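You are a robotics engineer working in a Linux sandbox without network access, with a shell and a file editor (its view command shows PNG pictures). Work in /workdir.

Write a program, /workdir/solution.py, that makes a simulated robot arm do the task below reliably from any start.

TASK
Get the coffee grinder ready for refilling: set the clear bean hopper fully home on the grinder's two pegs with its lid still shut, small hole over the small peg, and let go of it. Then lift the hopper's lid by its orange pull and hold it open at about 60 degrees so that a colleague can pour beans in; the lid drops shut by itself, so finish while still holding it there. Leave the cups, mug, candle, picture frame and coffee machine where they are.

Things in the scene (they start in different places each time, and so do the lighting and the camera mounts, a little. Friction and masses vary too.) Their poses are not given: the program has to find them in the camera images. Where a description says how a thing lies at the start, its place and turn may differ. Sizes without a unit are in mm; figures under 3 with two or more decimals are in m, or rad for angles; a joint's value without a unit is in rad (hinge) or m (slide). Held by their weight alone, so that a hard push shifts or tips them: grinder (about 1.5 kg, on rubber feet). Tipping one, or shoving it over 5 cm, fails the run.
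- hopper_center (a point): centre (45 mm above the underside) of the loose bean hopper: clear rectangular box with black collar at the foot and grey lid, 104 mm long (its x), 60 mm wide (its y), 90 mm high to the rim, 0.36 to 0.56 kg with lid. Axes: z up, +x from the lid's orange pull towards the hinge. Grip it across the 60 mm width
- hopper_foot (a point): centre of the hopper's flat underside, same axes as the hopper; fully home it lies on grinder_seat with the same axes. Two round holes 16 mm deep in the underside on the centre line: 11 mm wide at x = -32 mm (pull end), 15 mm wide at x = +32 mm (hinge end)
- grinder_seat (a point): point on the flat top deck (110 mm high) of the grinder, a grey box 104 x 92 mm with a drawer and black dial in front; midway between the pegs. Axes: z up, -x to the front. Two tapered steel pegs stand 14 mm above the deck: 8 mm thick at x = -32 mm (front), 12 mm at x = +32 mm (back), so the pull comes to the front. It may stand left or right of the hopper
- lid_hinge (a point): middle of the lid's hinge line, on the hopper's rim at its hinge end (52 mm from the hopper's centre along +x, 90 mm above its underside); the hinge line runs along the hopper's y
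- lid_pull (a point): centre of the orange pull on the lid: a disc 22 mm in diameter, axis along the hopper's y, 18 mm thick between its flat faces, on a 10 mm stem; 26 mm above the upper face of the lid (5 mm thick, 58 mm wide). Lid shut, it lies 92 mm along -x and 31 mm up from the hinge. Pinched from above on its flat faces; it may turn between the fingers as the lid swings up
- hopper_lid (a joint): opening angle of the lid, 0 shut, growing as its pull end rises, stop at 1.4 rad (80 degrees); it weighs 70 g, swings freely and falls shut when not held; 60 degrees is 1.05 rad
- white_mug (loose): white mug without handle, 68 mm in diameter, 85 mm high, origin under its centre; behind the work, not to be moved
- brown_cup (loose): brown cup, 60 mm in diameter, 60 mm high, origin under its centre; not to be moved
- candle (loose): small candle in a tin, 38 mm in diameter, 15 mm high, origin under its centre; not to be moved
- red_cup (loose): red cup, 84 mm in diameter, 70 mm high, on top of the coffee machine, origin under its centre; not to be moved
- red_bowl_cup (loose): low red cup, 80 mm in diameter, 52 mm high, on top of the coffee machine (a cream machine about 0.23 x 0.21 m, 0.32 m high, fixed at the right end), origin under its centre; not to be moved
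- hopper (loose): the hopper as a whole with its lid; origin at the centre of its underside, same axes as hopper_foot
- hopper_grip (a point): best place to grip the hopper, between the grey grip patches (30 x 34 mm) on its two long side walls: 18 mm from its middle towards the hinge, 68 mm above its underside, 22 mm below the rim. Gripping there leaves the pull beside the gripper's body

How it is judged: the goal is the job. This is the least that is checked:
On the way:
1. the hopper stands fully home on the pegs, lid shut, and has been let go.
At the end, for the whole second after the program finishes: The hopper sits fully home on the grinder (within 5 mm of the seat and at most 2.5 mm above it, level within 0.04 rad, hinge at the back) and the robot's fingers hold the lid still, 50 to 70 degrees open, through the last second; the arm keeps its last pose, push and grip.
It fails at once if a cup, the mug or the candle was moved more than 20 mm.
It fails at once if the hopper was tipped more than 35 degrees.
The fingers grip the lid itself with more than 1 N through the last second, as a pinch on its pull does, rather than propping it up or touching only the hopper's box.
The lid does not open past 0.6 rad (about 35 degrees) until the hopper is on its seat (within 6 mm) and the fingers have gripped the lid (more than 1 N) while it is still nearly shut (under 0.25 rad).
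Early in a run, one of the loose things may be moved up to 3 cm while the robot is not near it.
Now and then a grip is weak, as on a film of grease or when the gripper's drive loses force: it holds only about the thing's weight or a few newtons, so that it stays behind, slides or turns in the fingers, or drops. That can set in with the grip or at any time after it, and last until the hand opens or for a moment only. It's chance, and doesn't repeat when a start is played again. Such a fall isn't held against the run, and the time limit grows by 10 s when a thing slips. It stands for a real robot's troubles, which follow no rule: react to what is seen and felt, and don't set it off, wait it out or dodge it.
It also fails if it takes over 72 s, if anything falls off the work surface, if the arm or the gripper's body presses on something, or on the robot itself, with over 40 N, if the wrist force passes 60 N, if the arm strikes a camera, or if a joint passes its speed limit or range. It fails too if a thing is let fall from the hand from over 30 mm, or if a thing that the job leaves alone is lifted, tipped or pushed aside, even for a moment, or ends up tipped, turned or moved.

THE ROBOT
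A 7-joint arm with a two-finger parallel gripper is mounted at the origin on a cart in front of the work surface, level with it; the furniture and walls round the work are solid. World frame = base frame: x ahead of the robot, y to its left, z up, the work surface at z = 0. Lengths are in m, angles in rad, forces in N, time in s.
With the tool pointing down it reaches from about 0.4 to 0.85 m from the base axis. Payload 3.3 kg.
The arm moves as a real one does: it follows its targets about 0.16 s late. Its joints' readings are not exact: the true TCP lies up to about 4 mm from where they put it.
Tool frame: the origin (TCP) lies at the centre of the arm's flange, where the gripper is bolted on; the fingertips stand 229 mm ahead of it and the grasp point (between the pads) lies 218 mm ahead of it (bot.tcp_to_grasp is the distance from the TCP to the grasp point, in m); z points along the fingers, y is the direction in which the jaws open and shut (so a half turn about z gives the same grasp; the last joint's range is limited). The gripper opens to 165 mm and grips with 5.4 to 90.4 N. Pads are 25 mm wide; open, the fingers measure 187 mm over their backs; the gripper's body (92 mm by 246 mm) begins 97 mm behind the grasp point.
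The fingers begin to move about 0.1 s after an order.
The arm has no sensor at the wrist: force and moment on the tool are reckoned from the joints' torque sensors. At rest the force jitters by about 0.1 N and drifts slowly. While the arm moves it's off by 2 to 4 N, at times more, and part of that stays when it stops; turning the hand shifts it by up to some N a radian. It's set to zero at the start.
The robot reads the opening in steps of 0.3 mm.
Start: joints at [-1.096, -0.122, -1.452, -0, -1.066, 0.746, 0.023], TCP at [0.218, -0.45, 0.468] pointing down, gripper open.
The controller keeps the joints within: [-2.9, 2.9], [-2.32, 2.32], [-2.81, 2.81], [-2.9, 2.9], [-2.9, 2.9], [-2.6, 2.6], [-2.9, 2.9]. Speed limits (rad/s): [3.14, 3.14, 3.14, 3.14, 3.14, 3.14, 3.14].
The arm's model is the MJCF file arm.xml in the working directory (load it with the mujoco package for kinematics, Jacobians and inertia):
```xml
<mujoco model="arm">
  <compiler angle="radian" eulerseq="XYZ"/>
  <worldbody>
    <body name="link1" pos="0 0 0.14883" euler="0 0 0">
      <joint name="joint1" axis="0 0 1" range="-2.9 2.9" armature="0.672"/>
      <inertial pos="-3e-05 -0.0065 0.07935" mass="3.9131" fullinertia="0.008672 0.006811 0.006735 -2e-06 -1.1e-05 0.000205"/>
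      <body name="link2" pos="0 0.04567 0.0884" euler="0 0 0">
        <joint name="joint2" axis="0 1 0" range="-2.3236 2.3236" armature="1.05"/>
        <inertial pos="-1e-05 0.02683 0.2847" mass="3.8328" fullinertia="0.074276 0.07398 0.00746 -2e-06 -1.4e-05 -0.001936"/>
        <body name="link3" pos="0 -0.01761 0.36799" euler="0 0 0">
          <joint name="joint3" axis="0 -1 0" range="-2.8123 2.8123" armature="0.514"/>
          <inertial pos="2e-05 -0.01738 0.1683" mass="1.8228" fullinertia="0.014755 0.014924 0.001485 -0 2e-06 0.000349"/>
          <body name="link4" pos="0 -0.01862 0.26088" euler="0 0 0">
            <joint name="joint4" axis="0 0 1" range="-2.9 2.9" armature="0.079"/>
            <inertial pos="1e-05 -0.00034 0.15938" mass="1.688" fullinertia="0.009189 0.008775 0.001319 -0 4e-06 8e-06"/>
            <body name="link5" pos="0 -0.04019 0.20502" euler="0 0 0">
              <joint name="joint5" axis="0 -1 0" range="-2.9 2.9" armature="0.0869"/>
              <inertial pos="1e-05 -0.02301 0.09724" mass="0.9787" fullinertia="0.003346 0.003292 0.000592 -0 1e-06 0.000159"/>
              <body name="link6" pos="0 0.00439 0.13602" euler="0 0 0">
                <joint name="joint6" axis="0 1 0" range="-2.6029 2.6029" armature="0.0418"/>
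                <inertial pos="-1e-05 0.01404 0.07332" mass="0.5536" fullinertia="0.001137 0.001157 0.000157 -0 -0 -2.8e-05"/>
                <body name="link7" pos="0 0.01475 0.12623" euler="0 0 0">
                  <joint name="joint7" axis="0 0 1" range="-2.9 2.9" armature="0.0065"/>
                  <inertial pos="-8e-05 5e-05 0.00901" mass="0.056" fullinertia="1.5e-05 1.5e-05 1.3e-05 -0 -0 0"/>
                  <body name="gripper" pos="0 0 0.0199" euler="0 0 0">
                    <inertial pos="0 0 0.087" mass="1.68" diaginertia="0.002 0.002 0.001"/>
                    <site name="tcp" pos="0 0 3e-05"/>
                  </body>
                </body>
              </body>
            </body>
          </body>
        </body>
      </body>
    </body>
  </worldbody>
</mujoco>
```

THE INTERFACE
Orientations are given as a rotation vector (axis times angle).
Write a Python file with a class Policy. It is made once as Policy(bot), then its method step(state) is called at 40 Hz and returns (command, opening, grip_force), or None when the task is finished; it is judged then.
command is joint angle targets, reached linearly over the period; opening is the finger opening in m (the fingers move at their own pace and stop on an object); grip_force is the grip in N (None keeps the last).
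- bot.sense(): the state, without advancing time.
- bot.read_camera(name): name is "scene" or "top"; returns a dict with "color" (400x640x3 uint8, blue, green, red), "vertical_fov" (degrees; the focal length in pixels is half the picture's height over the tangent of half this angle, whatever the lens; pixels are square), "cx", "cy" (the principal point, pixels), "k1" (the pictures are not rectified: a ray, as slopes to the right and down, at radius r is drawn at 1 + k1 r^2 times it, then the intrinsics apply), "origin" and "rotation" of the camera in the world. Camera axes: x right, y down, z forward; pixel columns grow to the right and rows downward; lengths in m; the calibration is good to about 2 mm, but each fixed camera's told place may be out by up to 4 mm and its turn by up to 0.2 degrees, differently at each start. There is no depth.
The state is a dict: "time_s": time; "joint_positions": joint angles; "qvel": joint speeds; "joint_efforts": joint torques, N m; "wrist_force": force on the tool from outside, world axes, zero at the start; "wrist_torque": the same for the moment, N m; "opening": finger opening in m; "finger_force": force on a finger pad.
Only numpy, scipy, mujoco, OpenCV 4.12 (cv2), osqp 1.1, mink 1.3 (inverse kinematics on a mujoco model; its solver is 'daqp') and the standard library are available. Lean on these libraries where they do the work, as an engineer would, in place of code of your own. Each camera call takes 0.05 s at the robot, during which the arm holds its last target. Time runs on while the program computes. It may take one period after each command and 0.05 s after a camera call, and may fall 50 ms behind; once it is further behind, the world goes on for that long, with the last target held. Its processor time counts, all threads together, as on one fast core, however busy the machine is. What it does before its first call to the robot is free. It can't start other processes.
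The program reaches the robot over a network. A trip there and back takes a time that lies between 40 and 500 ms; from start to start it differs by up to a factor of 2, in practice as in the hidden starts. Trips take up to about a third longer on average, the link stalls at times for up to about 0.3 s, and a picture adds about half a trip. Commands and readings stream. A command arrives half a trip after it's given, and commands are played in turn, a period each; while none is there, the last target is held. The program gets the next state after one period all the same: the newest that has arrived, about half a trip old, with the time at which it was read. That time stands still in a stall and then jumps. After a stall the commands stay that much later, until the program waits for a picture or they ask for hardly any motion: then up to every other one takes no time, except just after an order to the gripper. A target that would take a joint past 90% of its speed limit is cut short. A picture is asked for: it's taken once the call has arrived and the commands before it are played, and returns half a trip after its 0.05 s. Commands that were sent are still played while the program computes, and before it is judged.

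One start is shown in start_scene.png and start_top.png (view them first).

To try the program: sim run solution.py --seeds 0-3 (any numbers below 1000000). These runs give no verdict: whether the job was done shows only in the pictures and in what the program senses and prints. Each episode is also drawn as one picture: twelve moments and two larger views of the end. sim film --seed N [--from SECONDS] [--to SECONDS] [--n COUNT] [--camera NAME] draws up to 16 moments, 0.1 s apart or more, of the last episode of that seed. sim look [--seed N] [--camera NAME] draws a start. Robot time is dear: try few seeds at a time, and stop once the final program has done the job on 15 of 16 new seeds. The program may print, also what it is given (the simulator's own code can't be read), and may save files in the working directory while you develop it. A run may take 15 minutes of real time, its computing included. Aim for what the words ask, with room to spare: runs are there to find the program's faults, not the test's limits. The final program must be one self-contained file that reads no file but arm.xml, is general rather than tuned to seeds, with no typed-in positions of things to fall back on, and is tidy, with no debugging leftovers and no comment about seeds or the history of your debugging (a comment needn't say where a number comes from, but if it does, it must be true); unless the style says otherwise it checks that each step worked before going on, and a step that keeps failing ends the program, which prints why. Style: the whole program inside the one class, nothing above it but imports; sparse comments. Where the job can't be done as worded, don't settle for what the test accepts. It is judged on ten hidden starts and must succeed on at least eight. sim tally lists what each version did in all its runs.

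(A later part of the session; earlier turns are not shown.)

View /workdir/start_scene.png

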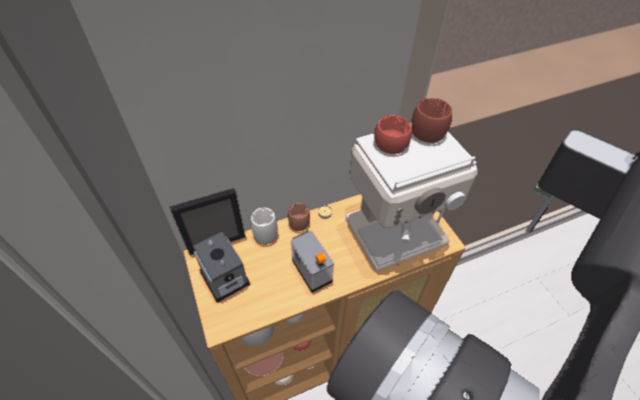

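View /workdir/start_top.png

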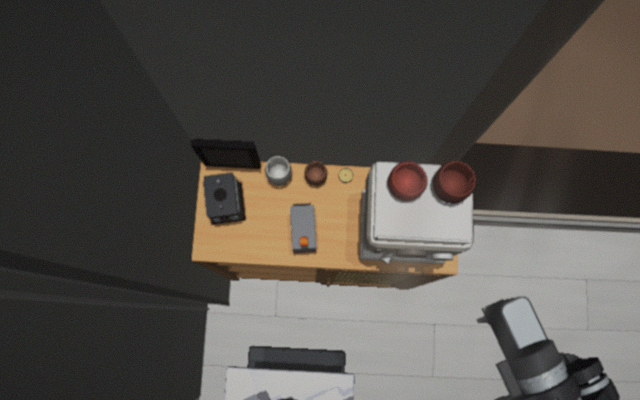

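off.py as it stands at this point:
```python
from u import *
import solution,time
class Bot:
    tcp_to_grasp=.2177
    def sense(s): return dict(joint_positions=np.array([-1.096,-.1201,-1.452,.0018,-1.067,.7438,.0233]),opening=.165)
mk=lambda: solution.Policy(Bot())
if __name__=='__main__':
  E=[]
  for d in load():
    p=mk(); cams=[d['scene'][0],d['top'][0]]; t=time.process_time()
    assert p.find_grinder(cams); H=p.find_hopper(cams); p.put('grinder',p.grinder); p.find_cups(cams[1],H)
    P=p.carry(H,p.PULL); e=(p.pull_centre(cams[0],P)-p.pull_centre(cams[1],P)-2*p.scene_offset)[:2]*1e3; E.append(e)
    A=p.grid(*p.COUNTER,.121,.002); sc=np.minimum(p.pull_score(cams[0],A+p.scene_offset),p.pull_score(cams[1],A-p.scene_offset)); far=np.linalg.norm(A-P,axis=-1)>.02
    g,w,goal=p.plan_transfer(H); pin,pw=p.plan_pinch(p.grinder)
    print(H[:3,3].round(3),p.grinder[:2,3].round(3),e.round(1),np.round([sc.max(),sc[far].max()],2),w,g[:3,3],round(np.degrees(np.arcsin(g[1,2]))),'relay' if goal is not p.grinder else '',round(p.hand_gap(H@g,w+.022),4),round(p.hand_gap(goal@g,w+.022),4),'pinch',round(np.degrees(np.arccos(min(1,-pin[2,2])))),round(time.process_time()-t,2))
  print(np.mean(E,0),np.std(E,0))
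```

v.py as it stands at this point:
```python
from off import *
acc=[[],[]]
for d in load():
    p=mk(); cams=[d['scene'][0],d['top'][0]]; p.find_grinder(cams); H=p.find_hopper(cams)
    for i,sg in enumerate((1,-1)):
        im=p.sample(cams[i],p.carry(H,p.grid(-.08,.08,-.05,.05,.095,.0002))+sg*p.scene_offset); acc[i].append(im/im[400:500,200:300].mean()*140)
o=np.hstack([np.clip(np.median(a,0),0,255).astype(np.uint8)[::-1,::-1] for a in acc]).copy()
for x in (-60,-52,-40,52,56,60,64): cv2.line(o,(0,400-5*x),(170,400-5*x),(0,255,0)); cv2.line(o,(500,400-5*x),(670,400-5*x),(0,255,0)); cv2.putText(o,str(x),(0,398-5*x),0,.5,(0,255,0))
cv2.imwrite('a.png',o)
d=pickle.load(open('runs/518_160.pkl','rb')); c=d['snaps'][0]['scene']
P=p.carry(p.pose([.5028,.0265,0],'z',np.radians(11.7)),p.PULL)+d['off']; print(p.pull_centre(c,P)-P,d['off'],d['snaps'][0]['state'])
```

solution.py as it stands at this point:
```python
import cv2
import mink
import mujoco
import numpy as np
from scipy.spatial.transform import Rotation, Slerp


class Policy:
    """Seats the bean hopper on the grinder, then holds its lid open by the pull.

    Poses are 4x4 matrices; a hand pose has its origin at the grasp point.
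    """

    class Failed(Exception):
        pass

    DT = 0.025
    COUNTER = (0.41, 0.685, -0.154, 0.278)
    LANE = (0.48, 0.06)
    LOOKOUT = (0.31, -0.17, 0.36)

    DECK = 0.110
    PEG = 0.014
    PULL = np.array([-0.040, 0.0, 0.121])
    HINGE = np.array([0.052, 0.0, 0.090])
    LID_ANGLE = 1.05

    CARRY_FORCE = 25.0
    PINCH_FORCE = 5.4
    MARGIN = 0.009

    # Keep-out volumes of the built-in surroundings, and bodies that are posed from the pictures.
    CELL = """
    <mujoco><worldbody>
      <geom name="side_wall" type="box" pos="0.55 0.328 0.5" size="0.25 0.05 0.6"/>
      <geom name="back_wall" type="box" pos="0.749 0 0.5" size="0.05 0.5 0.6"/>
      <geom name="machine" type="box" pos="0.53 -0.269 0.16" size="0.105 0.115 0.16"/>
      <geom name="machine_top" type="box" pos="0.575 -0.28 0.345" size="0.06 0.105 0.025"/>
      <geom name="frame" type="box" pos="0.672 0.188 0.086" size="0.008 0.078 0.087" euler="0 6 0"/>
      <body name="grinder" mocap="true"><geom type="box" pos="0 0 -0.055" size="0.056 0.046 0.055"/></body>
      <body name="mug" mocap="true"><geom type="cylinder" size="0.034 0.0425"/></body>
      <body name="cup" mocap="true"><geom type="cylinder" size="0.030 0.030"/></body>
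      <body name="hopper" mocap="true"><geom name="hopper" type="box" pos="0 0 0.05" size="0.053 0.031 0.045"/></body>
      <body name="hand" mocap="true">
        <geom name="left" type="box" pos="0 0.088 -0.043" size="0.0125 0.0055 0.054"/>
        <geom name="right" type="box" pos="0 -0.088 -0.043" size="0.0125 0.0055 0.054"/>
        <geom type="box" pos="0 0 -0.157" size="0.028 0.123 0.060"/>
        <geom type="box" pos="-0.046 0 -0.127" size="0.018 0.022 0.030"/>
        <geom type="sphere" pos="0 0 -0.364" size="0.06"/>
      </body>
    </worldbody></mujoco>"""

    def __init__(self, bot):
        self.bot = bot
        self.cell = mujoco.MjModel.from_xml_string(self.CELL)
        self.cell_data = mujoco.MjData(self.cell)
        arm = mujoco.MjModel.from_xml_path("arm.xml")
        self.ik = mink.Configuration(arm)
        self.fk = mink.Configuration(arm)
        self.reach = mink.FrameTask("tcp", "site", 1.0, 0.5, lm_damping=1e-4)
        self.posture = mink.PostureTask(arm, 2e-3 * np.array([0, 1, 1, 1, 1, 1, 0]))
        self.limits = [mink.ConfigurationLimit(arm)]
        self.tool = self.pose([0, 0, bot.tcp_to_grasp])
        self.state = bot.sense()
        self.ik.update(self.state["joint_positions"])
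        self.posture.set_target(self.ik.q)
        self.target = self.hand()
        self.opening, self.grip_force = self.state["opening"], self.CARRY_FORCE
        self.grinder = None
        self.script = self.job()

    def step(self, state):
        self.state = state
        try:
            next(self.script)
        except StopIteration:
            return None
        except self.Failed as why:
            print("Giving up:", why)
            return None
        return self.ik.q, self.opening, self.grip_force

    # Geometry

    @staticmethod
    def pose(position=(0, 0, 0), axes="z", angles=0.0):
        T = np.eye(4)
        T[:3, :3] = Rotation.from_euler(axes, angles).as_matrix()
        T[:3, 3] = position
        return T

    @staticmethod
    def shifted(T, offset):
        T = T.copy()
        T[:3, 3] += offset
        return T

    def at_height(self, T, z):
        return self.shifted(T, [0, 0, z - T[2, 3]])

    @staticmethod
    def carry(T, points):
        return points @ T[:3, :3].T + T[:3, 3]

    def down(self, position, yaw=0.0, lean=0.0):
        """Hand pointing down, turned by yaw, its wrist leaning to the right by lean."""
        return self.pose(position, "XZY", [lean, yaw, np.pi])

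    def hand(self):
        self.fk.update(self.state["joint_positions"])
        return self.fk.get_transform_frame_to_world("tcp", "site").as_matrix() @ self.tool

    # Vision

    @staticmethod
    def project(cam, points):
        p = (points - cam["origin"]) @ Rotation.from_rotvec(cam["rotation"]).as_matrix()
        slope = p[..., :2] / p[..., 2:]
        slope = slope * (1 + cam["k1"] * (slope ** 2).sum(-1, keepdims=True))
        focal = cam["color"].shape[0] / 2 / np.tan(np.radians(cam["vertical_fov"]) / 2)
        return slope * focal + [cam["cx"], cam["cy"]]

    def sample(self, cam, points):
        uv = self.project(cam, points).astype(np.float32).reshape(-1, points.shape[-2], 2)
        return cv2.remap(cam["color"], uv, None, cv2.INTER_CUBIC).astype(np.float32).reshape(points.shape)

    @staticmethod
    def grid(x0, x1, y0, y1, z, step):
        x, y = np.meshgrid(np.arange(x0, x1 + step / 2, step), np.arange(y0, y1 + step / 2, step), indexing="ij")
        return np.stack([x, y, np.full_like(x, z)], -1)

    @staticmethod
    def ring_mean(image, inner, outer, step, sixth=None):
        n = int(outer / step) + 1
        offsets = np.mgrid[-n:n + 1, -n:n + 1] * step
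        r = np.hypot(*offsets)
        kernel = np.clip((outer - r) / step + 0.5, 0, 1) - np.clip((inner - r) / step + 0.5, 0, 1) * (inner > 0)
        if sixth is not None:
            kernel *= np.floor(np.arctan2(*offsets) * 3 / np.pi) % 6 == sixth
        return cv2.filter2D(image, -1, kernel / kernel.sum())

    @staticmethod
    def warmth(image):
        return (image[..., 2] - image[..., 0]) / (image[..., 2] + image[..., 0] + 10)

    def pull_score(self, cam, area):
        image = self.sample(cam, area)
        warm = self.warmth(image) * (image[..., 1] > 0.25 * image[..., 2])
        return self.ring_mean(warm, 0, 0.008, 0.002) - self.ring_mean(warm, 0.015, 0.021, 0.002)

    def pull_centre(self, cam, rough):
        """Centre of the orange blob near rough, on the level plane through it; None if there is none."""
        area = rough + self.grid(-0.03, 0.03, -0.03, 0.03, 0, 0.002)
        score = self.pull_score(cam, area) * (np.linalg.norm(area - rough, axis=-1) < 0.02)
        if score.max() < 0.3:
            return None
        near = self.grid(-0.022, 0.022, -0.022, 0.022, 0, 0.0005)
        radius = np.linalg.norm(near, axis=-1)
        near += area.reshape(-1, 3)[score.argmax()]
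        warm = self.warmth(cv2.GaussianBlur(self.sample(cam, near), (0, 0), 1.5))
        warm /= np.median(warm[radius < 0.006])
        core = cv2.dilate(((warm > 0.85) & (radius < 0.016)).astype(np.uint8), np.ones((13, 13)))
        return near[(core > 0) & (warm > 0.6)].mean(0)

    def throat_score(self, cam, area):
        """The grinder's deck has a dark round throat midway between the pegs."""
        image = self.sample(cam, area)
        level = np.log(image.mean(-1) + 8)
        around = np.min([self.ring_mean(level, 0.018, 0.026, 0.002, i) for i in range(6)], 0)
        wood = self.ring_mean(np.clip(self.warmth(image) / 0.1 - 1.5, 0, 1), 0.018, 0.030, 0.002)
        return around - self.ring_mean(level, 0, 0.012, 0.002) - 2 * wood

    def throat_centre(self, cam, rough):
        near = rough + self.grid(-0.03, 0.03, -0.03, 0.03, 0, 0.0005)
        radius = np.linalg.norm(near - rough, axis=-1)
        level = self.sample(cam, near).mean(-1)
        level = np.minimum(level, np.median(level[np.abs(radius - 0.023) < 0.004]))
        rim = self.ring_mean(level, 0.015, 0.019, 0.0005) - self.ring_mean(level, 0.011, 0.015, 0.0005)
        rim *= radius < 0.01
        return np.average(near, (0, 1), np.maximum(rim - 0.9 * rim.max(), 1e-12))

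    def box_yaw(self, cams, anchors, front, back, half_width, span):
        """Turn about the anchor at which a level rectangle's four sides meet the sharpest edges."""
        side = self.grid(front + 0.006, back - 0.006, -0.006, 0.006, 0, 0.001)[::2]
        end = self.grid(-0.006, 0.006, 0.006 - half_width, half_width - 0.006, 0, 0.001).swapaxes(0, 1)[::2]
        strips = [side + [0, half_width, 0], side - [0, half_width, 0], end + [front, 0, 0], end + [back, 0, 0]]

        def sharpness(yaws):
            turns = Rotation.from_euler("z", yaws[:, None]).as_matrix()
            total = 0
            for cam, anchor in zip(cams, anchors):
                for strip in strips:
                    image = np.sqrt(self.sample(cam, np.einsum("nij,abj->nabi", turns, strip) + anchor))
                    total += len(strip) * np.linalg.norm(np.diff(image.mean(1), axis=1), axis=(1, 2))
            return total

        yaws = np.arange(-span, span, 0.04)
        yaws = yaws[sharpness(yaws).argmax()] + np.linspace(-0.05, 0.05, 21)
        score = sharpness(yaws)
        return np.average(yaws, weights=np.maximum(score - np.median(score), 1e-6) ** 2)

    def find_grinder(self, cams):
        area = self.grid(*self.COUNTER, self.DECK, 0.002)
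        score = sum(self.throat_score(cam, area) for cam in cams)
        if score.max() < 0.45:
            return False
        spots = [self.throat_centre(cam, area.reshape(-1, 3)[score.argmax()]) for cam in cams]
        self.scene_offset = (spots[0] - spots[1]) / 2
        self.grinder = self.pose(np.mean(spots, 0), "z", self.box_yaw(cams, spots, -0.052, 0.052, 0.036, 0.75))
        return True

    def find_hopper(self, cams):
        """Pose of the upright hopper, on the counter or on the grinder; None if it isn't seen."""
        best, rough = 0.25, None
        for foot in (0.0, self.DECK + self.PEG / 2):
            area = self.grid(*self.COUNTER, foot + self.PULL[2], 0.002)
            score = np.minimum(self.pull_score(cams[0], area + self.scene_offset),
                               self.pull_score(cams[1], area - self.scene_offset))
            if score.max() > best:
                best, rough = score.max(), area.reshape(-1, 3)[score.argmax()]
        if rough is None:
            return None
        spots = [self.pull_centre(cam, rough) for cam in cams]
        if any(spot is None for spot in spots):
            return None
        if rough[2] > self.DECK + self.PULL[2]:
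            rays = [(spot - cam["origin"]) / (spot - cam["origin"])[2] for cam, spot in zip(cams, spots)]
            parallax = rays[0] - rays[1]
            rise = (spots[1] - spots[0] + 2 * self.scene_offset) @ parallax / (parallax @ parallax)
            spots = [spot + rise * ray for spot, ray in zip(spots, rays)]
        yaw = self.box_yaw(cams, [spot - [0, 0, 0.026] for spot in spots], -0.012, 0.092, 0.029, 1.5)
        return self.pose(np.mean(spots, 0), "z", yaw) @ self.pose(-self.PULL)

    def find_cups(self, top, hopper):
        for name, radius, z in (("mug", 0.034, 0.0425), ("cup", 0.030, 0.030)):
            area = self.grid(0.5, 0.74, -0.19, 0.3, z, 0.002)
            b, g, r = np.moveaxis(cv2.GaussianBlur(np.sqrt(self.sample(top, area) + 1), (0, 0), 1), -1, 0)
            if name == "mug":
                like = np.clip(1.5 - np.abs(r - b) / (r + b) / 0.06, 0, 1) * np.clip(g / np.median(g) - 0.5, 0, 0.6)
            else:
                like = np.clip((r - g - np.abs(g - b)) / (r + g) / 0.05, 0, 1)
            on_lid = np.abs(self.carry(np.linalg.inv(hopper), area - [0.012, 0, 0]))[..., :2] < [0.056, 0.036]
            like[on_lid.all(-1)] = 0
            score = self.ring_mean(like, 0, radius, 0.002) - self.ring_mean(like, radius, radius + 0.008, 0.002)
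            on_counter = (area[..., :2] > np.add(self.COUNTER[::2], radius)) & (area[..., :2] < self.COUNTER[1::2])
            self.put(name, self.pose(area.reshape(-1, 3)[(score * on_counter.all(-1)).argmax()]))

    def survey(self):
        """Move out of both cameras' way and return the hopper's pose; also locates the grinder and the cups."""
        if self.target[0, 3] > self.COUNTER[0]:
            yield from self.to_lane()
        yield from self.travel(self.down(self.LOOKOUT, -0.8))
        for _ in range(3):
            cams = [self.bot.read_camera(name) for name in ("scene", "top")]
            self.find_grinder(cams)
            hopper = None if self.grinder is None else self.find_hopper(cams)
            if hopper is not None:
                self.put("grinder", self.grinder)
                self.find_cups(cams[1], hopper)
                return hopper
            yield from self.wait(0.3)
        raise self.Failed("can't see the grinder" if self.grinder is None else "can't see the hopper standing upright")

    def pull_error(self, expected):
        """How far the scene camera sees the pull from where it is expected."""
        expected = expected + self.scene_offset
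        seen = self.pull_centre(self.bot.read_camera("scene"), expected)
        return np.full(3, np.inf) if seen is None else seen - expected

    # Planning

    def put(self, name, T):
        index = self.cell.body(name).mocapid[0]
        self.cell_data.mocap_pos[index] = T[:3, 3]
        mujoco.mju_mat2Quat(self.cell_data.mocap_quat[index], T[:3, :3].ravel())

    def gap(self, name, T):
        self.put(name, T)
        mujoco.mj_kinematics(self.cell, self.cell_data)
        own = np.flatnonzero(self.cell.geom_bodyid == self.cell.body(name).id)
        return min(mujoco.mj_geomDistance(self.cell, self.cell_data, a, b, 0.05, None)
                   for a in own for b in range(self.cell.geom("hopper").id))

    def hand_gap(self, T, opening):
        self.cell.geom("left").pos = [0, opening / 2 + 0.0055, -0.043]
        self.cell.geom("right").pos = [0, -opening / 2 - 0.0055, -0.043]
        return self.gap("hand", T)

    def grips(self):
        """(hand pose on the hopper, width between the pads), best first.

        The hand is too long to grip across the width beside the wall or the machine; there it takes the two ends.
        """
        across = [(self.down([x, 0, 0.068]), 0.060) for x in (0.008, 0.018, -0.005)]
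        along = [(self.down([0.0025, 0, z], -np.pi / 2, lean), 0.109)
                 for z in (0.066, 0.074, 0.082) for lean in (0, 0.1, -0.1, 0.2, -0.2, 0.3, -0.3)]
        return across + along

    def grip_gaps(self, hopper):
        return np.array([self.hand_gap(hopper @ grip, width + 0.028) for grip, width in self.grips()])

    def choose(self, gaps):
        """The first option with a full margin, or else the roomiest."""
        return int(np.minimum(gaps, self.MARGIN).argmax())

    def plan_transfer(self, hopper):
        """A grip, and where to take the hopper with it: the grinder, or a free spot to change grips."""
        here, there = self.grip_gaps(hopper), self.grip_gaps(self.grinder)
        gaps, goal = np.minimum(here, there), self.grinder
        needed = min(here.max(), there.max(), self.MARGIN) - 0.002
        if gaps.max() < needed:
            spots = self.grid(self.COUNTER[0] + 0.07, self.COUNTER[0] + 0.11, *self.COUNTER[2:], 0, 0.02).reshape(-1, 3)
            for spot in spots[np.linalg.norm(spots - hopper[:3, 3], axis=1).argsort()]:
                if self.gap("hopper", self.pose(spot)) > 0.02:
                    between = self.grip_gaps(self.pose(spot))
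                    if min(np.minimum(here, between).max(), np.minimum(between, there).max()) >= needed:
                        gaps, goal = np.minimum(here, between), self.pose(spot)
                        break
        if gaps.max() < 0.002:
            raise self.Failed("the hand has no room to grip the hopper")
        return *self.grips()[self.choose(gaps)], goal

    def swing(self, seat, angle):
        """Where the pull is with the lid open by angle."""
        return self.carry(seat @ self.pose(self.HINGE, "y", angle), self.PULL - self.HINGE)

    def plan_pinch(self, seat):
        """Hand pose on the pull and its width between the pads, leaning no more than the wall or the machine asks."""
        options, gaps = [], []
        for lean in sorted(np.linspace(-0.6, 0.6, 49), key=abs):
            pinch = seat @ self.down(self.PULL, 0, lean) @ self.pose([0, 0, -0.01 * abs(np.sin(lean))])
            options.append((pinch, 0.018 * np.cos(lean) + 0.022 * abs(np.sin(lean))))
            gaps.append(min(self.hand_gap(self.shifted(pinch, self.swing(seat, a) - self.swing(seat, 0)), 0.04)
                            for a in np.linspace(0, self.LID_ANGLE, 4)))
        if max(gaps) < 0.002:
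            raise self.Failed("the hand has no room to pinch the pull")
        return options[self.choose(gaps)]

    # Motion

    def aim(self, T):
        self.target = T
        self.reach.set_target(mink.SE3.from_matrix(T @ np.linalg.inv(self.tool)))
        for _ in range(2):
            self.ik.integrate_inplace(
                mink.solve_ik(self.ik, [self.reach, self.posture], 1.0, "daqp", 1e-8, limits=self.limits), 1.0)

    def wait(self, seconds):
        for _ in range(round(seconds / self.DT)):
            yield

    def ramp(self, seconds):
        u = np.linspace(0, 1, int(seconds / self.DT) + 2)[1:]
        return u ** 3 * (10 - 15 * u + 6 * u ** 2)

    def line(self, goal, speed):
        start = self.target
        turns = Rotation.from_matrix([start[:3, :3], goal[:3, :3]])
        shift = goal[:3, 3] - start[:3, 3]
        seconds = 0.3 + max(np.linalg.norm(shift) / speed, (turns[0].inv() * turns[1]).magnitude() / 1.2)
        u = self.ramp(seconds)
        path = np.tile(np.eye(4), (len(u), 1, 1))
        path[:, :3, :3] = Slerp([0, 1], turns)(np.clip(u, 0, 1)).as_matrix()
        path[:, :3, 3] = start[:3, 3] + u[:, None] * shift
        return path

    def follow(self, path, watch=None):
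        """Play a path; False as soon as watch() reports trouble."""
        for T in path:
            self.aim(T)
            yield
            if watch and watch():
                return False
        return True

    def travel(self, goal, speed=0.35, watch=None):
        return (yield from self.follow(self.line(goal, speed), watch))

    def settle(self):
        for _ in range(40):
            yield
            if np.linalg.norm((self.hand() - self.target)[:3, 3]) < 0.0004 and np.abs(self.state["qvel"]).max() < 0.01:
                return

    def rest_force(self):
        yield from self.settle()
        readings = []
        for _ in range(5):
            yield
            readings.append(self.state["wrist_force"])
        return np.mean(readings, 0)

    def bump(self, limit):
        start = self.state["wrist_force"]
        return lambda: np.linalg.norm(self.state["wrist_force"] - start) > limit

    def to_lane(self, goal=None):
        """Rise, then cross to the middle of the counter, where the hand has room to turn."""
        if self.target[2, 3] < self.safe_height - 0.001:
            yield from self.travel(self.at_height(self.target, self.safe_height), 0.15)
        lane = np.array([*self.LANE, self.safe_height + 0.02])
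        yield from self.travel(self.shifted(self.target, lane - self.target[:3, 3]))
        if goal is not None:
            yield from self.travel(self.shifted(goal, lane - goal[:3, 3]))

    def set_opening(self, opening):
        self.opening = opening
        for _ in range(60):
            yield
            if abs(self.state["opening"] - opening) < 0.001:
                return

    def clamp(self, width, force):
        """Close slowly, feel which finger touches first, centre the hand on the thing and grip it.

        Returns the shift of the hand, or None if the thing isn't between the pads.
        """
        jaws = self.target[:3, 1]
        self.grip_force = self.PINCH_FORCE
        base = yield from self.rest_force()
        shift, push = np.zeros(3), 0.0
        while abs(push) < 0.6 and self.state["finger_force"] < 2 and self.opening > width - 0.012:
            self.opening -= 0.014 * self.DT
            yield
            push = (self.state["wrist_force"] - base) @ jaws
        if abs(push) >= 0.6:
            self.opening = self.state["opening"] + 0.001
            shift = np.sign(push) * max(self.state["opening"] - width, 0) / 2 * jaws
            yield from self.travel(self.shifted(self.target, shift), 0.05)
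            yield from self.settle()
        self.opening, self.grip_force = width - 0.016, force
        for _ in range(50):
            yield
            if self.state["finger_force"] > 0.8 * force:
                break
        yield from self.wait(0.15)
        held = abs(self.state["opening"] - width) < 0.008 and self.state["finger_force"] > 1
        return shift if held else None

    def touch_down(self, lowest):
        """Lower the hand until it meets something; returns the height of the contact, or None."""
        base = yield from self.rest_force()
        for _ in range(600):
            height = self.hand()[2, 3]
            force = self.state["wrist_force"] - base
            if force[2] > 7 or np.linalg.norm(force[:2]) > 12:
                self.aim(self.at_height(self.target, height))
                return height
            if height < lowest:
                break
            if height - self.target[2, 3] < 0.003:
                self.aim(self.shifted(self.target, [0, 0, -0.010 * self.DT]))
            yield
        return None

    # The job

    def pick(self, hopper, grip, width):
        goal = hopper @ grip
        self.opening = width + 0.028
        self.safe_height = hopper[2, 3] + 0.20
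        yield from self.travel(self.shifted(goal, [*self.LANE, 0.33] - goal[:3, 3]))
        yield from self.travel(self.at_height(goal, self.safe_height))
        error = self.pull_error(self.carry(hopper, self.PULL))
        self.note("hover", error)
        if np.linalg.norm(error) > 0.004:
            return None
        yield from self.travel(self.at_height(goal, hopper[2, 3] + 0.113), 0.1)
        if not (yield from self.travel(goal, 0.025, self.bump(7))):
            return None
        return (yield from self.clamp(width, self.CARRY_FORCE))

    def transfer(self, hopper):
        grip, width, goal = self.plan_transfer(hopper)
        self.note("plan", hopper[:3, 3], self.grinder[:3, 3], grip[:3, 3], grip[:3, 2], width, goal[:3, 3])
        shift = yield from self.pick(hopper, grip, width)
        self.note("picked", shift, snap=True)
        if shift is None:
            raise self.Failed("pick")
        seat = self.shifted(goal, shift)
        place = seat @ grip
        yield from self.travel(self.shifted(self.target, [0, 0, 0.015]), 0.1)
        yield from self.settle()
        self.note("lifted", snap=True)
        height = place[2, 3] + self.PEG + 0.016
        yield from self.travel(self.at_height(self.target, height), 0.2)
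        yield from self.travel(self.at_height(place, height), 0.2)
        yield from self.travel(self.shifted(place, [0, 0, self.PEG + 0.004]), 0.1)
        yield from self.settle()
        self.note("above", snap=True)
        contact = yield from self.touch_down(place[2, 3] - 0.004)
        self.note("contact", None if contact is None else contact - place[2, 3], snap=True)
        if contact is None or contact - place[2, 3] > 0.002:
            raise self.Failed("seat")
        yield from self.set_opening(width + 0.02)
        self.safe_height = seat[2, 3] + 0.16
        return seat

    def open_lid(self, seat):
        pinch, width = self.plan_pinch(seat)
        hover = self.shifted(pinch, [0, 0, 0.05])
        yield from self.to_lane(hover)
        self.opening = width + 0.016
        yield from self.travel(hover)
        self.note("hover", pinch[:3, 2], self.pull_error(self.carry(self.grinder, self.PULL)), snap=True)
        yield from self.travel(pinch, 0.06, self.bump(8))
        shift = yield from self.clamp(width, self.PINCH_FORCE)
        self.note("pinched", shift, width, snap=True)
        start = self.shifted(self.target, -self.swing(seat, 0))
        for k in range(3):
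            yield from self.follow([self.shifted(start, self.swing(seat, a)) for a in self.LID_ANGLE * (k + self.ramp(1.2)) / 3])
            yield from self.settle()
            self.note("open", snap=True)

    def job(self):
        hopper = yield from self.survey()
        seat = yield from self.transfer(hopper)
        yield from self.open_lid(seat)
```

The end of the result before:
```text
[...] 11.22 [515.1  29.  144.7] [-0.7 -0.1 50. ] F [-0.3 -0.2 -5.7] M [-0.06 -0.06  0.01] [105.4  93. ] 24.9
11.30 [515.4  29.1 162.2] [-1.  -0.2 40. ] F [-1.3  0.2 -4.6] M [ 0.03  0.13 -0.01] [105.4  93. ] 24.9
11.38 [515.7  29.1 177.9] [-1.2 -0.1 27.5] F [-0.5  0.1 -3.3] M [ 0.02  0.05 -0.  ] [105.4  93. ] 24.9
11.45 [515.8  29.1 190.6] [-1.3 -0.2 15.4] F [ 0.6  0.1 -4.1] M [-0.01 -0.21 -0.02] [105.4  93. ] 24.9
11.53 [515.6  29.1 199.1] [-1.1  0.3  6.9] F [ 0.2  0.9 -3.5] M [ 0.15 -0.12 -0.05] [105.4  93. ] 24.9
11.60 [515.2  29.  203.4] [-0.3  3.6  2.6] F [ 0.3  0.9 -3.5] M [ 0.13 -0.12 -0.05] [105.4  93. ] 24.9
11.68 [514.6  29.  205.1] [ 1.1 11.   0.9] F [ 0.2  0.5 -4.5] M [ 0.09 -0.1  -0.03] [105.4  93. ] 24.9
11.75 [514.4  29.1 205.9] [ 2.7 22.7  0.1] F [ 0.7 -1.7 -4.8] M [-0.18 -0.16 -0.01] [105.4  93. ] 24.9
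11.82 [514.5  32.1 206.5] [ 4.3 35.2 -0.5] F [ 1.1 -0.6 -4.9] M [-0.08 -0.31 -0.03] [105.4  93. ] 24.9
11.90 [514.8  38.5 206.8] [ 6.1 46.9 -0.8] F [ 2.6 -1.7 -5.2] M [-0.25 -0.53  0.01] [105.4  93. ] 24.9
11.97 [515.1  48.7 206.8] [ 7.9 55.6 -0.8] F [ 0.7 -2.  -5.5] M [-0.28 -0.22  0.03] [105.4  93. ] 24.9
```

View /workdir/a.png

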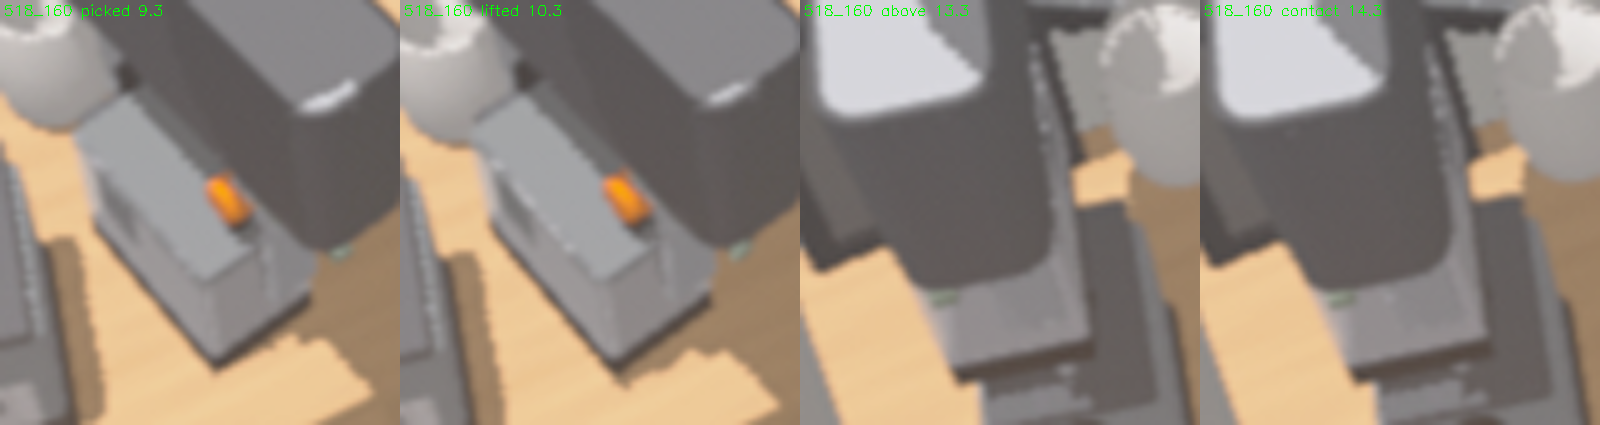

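```bash
cd /workdir; cat > ov.py <<'E'
from off import *
import itertools
p=mk()
def draw(c,T,boxes,centre,k=10,gam=.7):
    u,v=proj(c,centre).astype(int); x0,y0=u-40,v-40
    im=cv2.resize((255*(c['color'][y0:y0+80,x0:x0+80]/255)**gam).astype(np.uint8),None,fx=k,fy=k,interpolation=2)
    for T,(lo,hi),col in boxes:
        V=np.array(list(itertools.product(*zip(lo,hi))))
        for a,b in itertools.combinations(V,2):
            if (a!=b).sum()==1:
                w=((proj(c,p.carry(T,np.array([a,b])))-[x0,y0]+.5)*k).astype(int); cv2.line(im,tuple(w[0]),tuple(w[1]),col,1)
    return im
HB=([-.052,-.03,0],[.052,.03,.095]); GB=([-.052,-.036,-.11],[.052,.036,0])
def fingers(s):
    w=s['state']['opening']/2
    return [(s['hand'],([-.0125,w,-.097],[.0125,w+.011,.011]),(0,0,255)),(s['hand'],([-.0125,-w-.011,-.097],[.0125,-w,.011]),(0,0,255))]
E
cat > v.py <<'E'
from ov import *
d=pickle.load(open('runs/518_160.pkl','rb')); cams=[c[2] for c in d['cams'][:2]]; p.find_grinder(cams); H=p.find_hopper(cams); off=p.scene_offset; print(off)
H=p.shifted(H,off); G=p.shifted(p.grinder,off); S=d['snaps']
o=[draw(cams[0],0,[(H,HB,(0,255,0))],H[:3,3]+[0,0,.06]),draw(S[0]['scene'],0,[(H,HB,(0,255,0))]+fingers(S[0]),H[:3,3]+[0,0,.06]),
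draw(cams[0],0,[(G,GB,(255,0,0))],G[:3,3]),draw(S[3]['scene'],0,[(p.shifted(G,[0,0,.014]),HB,(0,255,0)),(G,GB,(255,0,0))],G[:3,3])]
cv2.imwrite('a.png',np.vstack([np.hstack(o[:2]),np.hstack(o[2:])]))
E
python v.py
```

View /workdir/a.png

```text
[-2.97719784e-03 -5.62562455e-04  1.22124533e-15]
```

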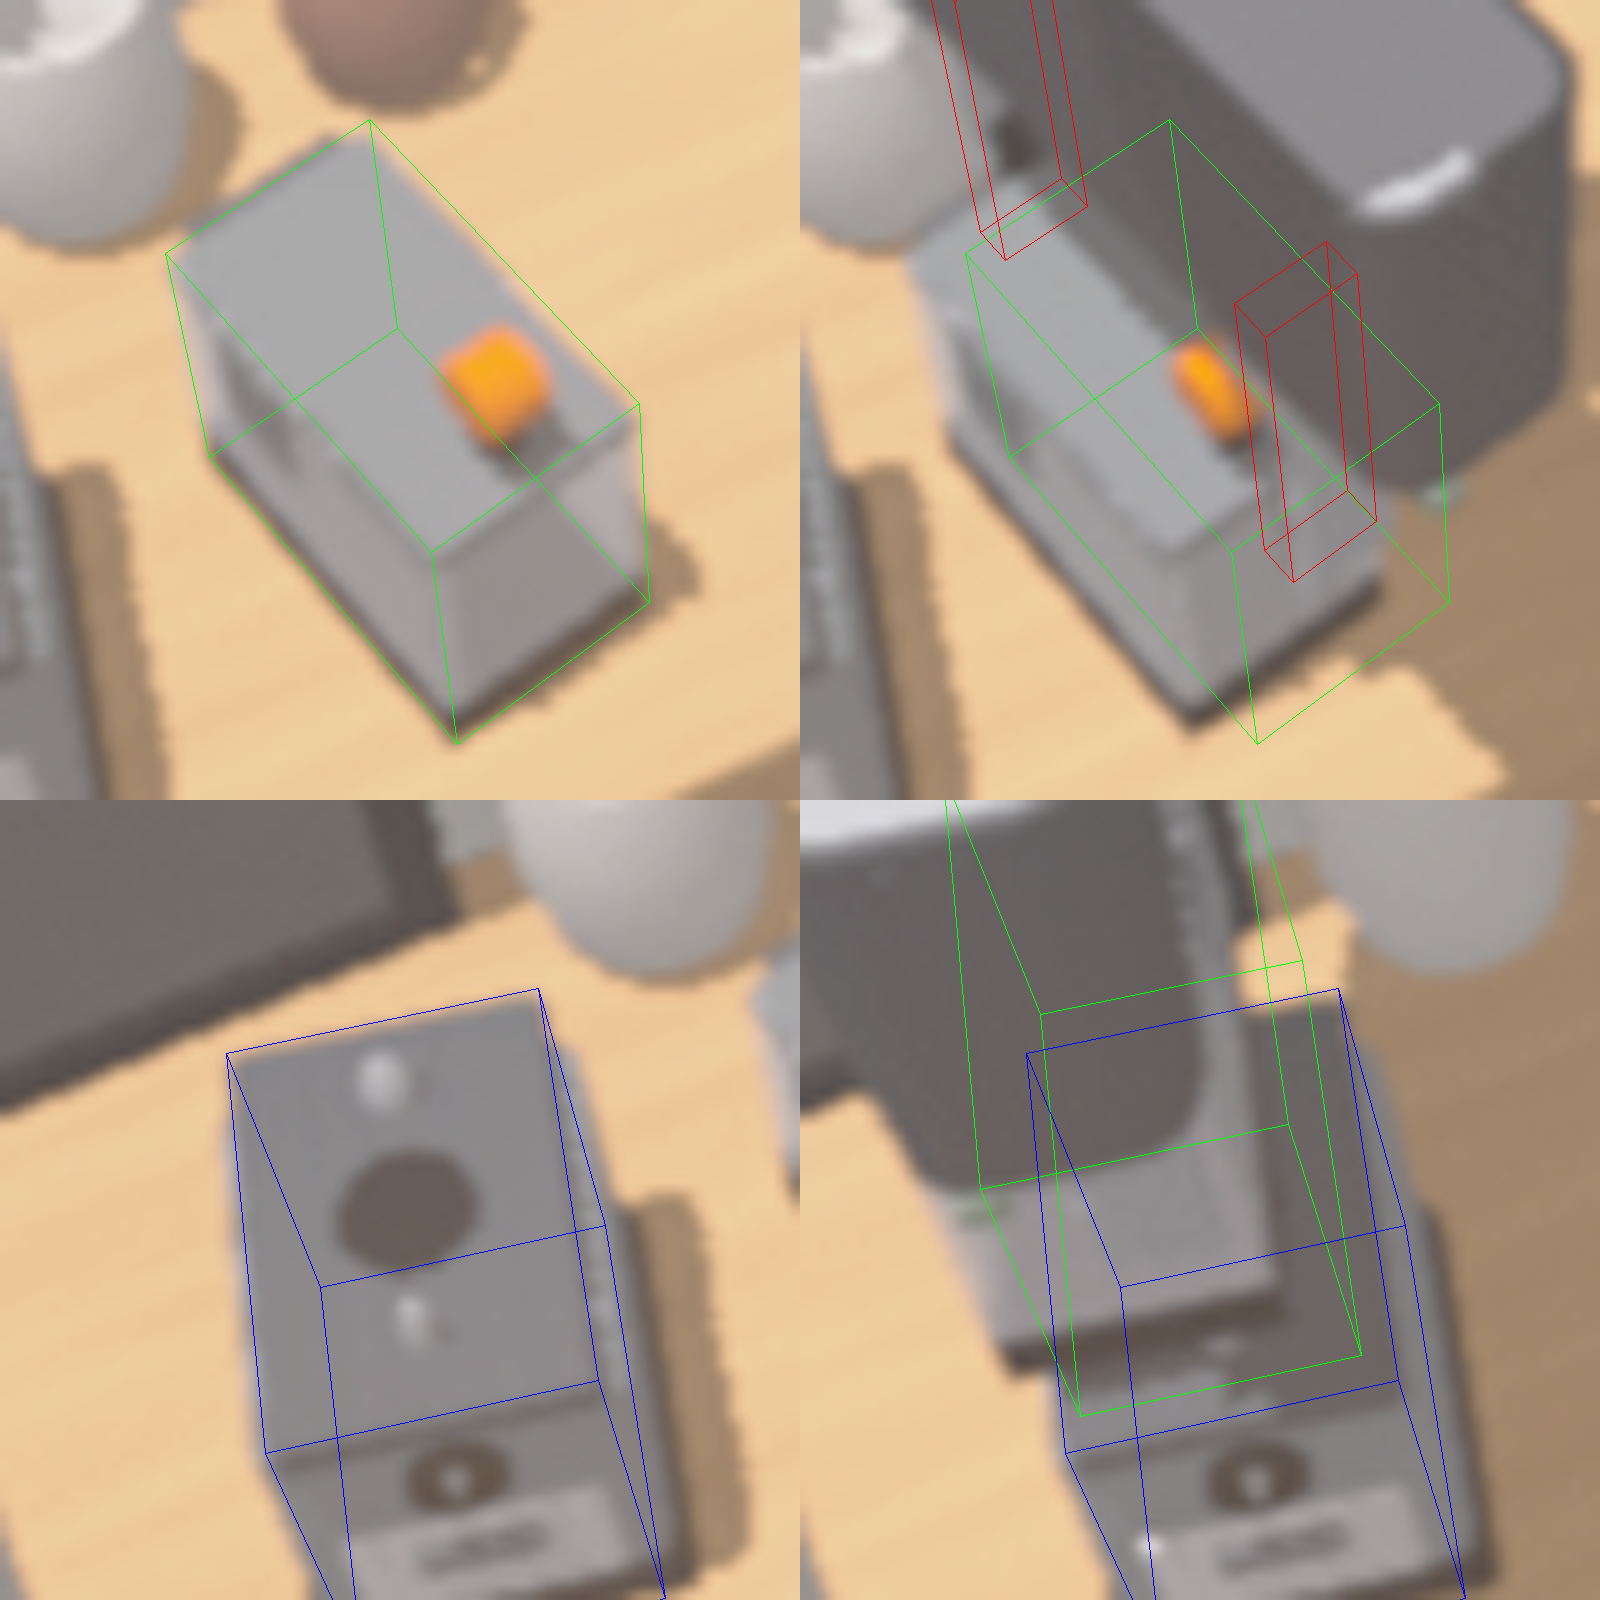

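```bash
cd /workdir; cat > v.py <<'E'
from off import *
acc=[[],[]]
for d in load():
    p=mk(); cams=[d['scene'][0],d['top'][0]]; p.find_grinder(cams); H=p.shifted(p.find_hopper(cams),p.scene_offset)
    g=p.grid(-.015,.105,-.06,.06,0,.0002)
    im=p.sample(cams[0],p.carry(H,np.stack([0*g[...,0]-.052,g[...,1],g[...,0]],-1))); acc[0].append(im)
    v=p.carry(np.linalg.inv(H),cams[0]['origin'])
    if v[1]>.2:
        im=p.sample(cams[0],p.carry(H,np.stack([g[...,1],0*g[...,0]+.03,g[...,0]],-1))); acc[1].append(im)
o=np.hstack([np.clip(np.median(a,0),0,255).astype(np.uint8)[::-1,::-1] for a in acc]).copy()
for z in (0,5,10,15,90,95): cv2.line(o,(0,525-5*z),(1200,525-5*z),(0,255,0))
for y in (150,450,641,1161): cv2.line(o,(y,0),(y,600),(0,255,0))
cv2.imwrite('a.png',o)
E
python v.py; sim film --seed 0 --from 3.0 --to 5.2 --n 12
```

View /workdir/a.png

View /workdir/pics/part_0_0.png

```text
picture: /workdir/pics/part_1_0.png
```

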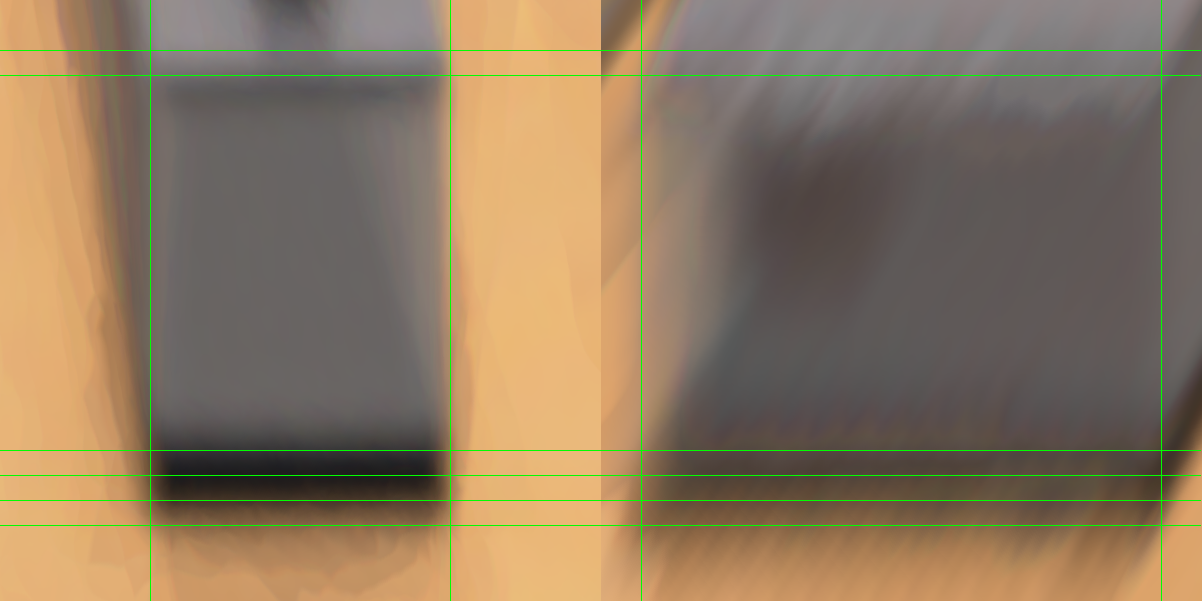

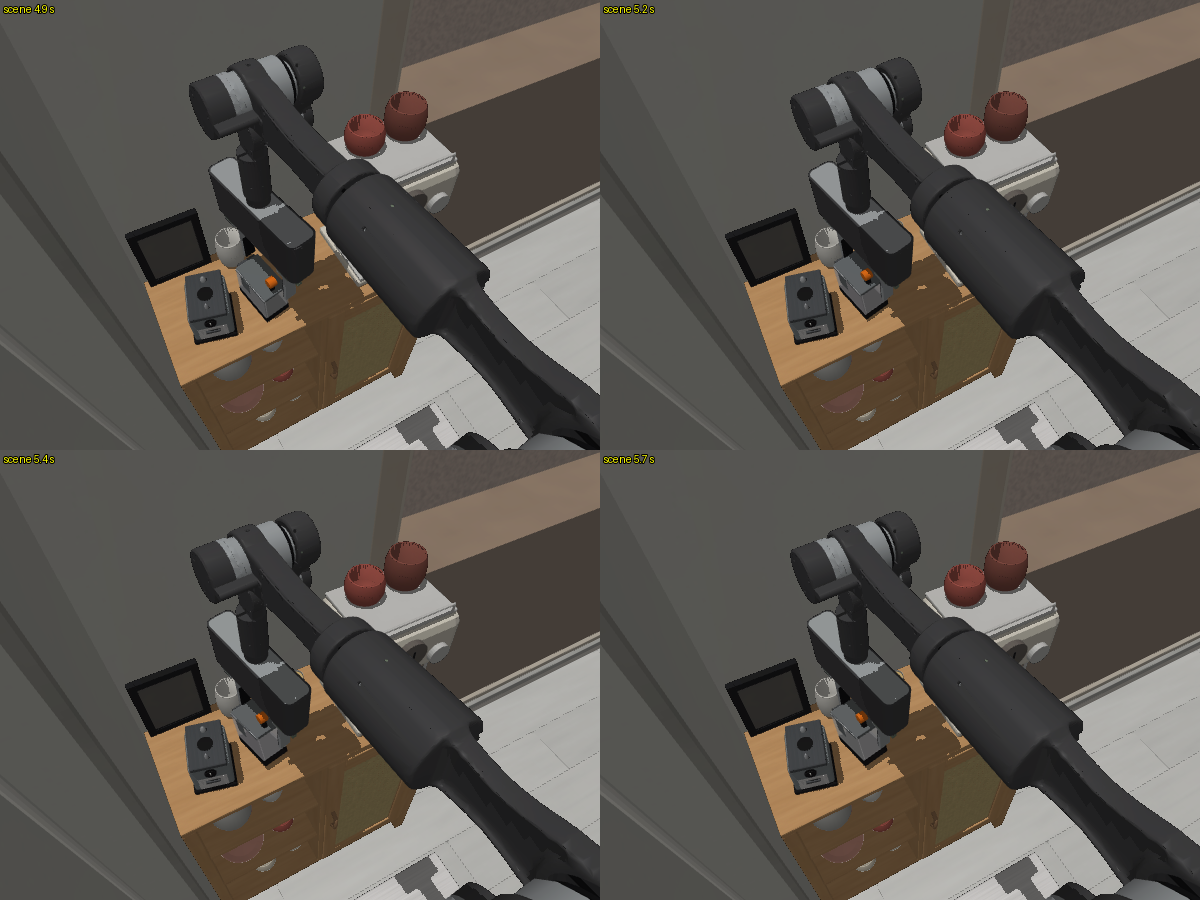

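View /workdir/pics/part_1_0.png

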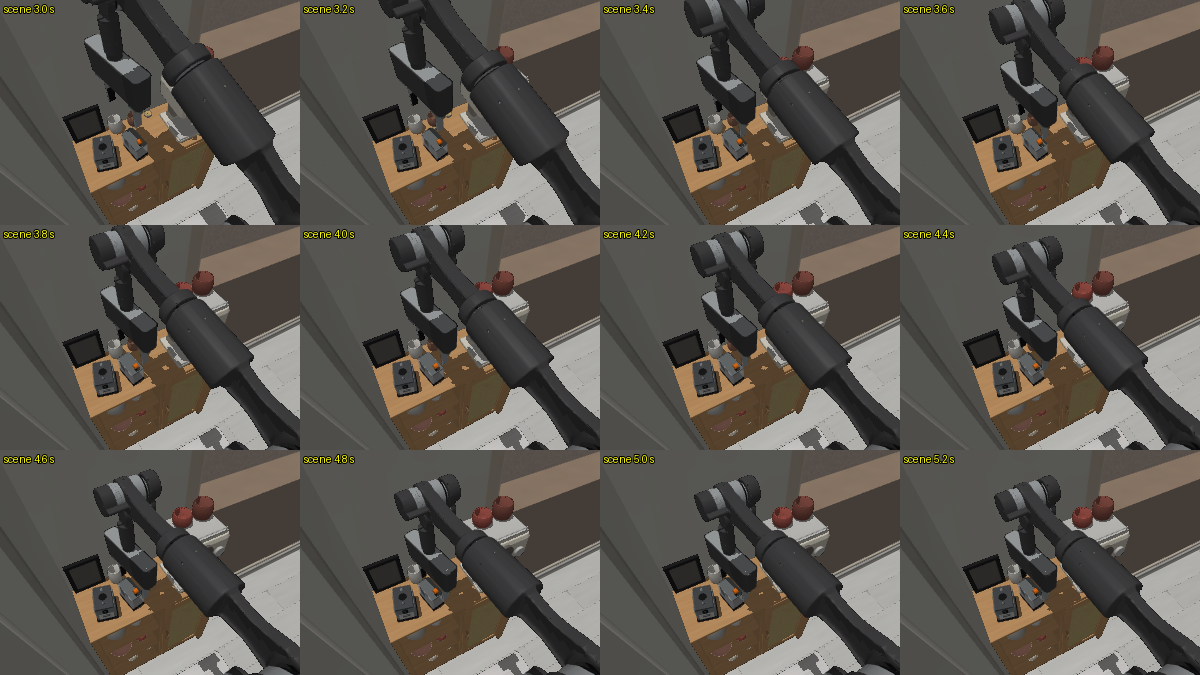

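```bash
cd /workdir; python - <<'E'
s=open('solution.py').read()
a=s.index("    def pull_error")
s=s[:a]+'''    def hand_mask(self, cam):
        mask = np.zeros(cam["color"].shape[:2], np.uint8)
        self.hand_gap(self.target, self.state["opening"])
        for i in np.flatnonzero(self.cell.geom_bodyid == self.cell.body("hand").id)[:-1]:
            corners = self.CORNERS * (self.cell.geom_size[i] + 0.005) + self.cell.geom_pos[i]
            pixels = self.project(cam, self.carry(self.target, corners) + self.scene_offset)
            cv2.fillConvexPoly(mask, cv2.convexHull(pixels.round().astype(np.int32)), 1)
        return mask

    def outline_error(self, cam, hopper):
        """Level offset of the hopper from the given pose, by its outline and black collar where the hand leaves them seen."""
        hopper = self.shifted(hopper, self.scene_offset)
        pixel = lambda points: self.project(cam, self.carry(hopper, np.array(points)))
        hull = cv2.convexHull(pixel(self.CORNERS * [0.052, 0.0295, 0.046] + [0, 0, 0.047]).astype(np.float32))[:, 0]
        edges = [(a, b, False) for a, b in zip(hull, np.roll(hull, 1, 0))]
        edges.append((*pixel([[-0.052, 0.03, 0.017], [-0.052, -0.03, 0.017]]), True))
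        edges.append((*pixel([[-0.052, -0.03, 0.001], [-0.052, 0.03, 0.001]]), True))
        image = np.log(cam["color"].astype(np.float32) + 25)
        hidden = self.hand_mask(cam)

        def match(shifts):
            total, count = 0, 0
            for a, b, collar in edges:
                length = np.linalg.norm(b - a)
                normal = 0.8 * np.array([b[1] - a[1], a[0] - b[0]]) / length
                points = np.linspace(a, b, int(length) + 2)[1:-1]
                points = points[hidden[tuple(points[:, ::-1].round().astype(int).T)] == 0]
                if len(points):
                    outer, inner = (cv2.remap(image, (shifts[:, None] + points + n).astype(np.float32), None, cv2.INTER_CUBIC)
                                    for n in (normal, -normal))
                    step = outer - inner
                    contrast = 2 * step.mean(-1) if collar else np.linalg.norm(step, axis=-1) / np.sqrt(3)
                    total, count = total + np.tanh(contrast / 0.6).sum(1), count + len(points)
            return total / max(count, 1)

        shifts = self.grid(-14, 14, -14, 14, 0, 1.0).reshape(-1, 3)[:, :2]
        shifts = shifts[match(shifts).argmax()] + shifts / 10
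        score = match(shifts)
        shift = np.average(shifts, 0, np.maximum(score - 0.95 * score.max(), 1e-9))
        front = self.carry(hopper, np.array([-0.052, 0, 0.02]))
        jacobian = (self.project(cam, front + 0.001 * np.eye(3)[:2]) - self.project(cam, front)).T / 0.001
        self.last_score = score.max()
        return np.append(np.linalg.solve(jacobian, shift), 0)

'''+s[a:]
s=s.replace("    DT = 0.025\n","    DT = 0.025\n    CORNERS = np.array([[x, y, z] for x in (-1, 1) for y in (-1, 1) for z in (-1, 1)])\n")
s=s.replace("self.down([0.0025, 0, z], -np.pi / 2, lean), 0.109)","self.down([-0.0005, 0, z], -np.pi / 2, lean), 0.105)")
open('solution.py','w').write(s)
E
cat > v.py <<'E'
from off import *
E=[]
for d in load():
    p=mk(); cams=[d['scene'][0],d['top'][0]]; p.find_grinder(cams); H=p.find_hopper(cams); r=[]
    P=p.carry(H,p.PULL); es=p.pull_centre(cams[0],P)-P-p.scene_offset
    for T,w in ((p.shifted(H,[0,0,.6]),.1),(H@p.grips()[3][0],.105),(H@p.grips()[0][0],.06)):
        p.target=T; p.state['opening']=w; t=time.process_time()
        r+=[*((p.outline_error(cams[0],p.shifted(H,[.005,-.004,0]))+[.005,-.004,0])[:2]*1e3),p.last_score]
    E.append(r); print(np.round(r,2),(es[:2]*1e3).round(1),round(time.process_time()-t,3))
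print(np.mean(E,0).round(2),np.std(E,0).round(2))
d=pickle.load(open('runs/518_160.pkl','rb')); cams=[c[2] for c in d['cams'][:2]]; p.find_grinder(cams); H=p.find_hopper(cams)
for s in d['snaps']:
    p.target=s['hand']; p.state=s['state']; print(s['name'],p.outline_error(s['scene'],s['hand']@np.linalg.inv(p.grips()[3][0]))*1e3,p.last_score)
E
python v.py
```

```text
[ 1.16 -0.31  0.57  1.18 -0.45  0.64  0.92  0.09  0.71] [-0.1 -0.2] 0.018
[1.34 0.59 0.56 1.66 0.49 0.67 1.21 0.89 0.74] [-0.3  0.6] 0.017
[-1.39  1.29  0.53 -1.22  1.22  0.63 -1.5   1.42  0.66] [0.2 0.2] 0.017
[0.91 0.77 0.59 1.33 0.49 0.97 0.24 0.72 0.76] [-0.8  0.4] 0.017
[0.36 0.51 0.56 0.08 0.16 0.64 0.28 0.73 0.69] [-0.3 -0.2] 0.017
[ 0.51  0.33  0.56  0.18 -0.27  0.68  0.38  0.39  0.69] [ 0.8 -0.6] 0.016
[ 0.54  0.98  0.56 -0.38  1.13  0.48  0.66  1.32  0.71] [ 0.6 -0.2] 0.018
[ 0.06 -0.09  0.53  0.29 -0.04  0.62 -0.1   0.07  0.7 ] [-0.2 -0. ] 0.017
[0.94 1.52 0.66 0.46 1.44 0.72 0.4  1.66 0.76] [ 0. -0.] 0.018
[-0.3   0.98  0.5  -0.28  1.24  0.62 -0.33  1.12  0.64] [ 0. -1.] 0.018
[ 1.13 -0.01  0.56  1.26 -0.2   0.69  0.95  0.02  0.71] [ 0.2 -0.3] 0.017
[0.37 1.57 0.47 0.02 1.85 0.43 0.33 1.49 0.63] [ 0.  -0.4] 0.018
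[ 1.11  0.01  0.57  1.02 -0.24  0.65  0.6   0.28  0.75] [-0.3  0.3] 0.019
[-0.02 -0.15  0.63  0.24  0.06  0.79  0.16 -0.27  0.8 ] [-0.5  0. ] 0.018
[0.4  1.03 0.61 0.6  0.74 0.74 0.43 1.1  0.78] [-0.5  0.1] 0.017
[ 0.49  0.6   0.55 -0.07  0.62  0.51  0.62  0.5   0.71] [-0.2  0. ] 0.017
Traceback (most recent call last):
  File "/workdir/v.py", line 8, in <module>
    r+=[*((p.outline_error(cams[0],p.shifted(H,[.005,-.004,0]))+[.005,-.004,0])[:2]*1e3),p.last_score]
           ~~~~~~~~~~~~~~~^^^^^^^^^^^^^^^^^^^^^^^^^^^^^^^^^^^^^
  File "/workdir/solution.py", line 301, in outline_error
    shifts = shifts[match(shifts).argmax()] + shifts / 10
                    ^^^^^^^^^^^^^^^^^^^^
AttributeError: 'float' object has no attribute 'argmax'
```

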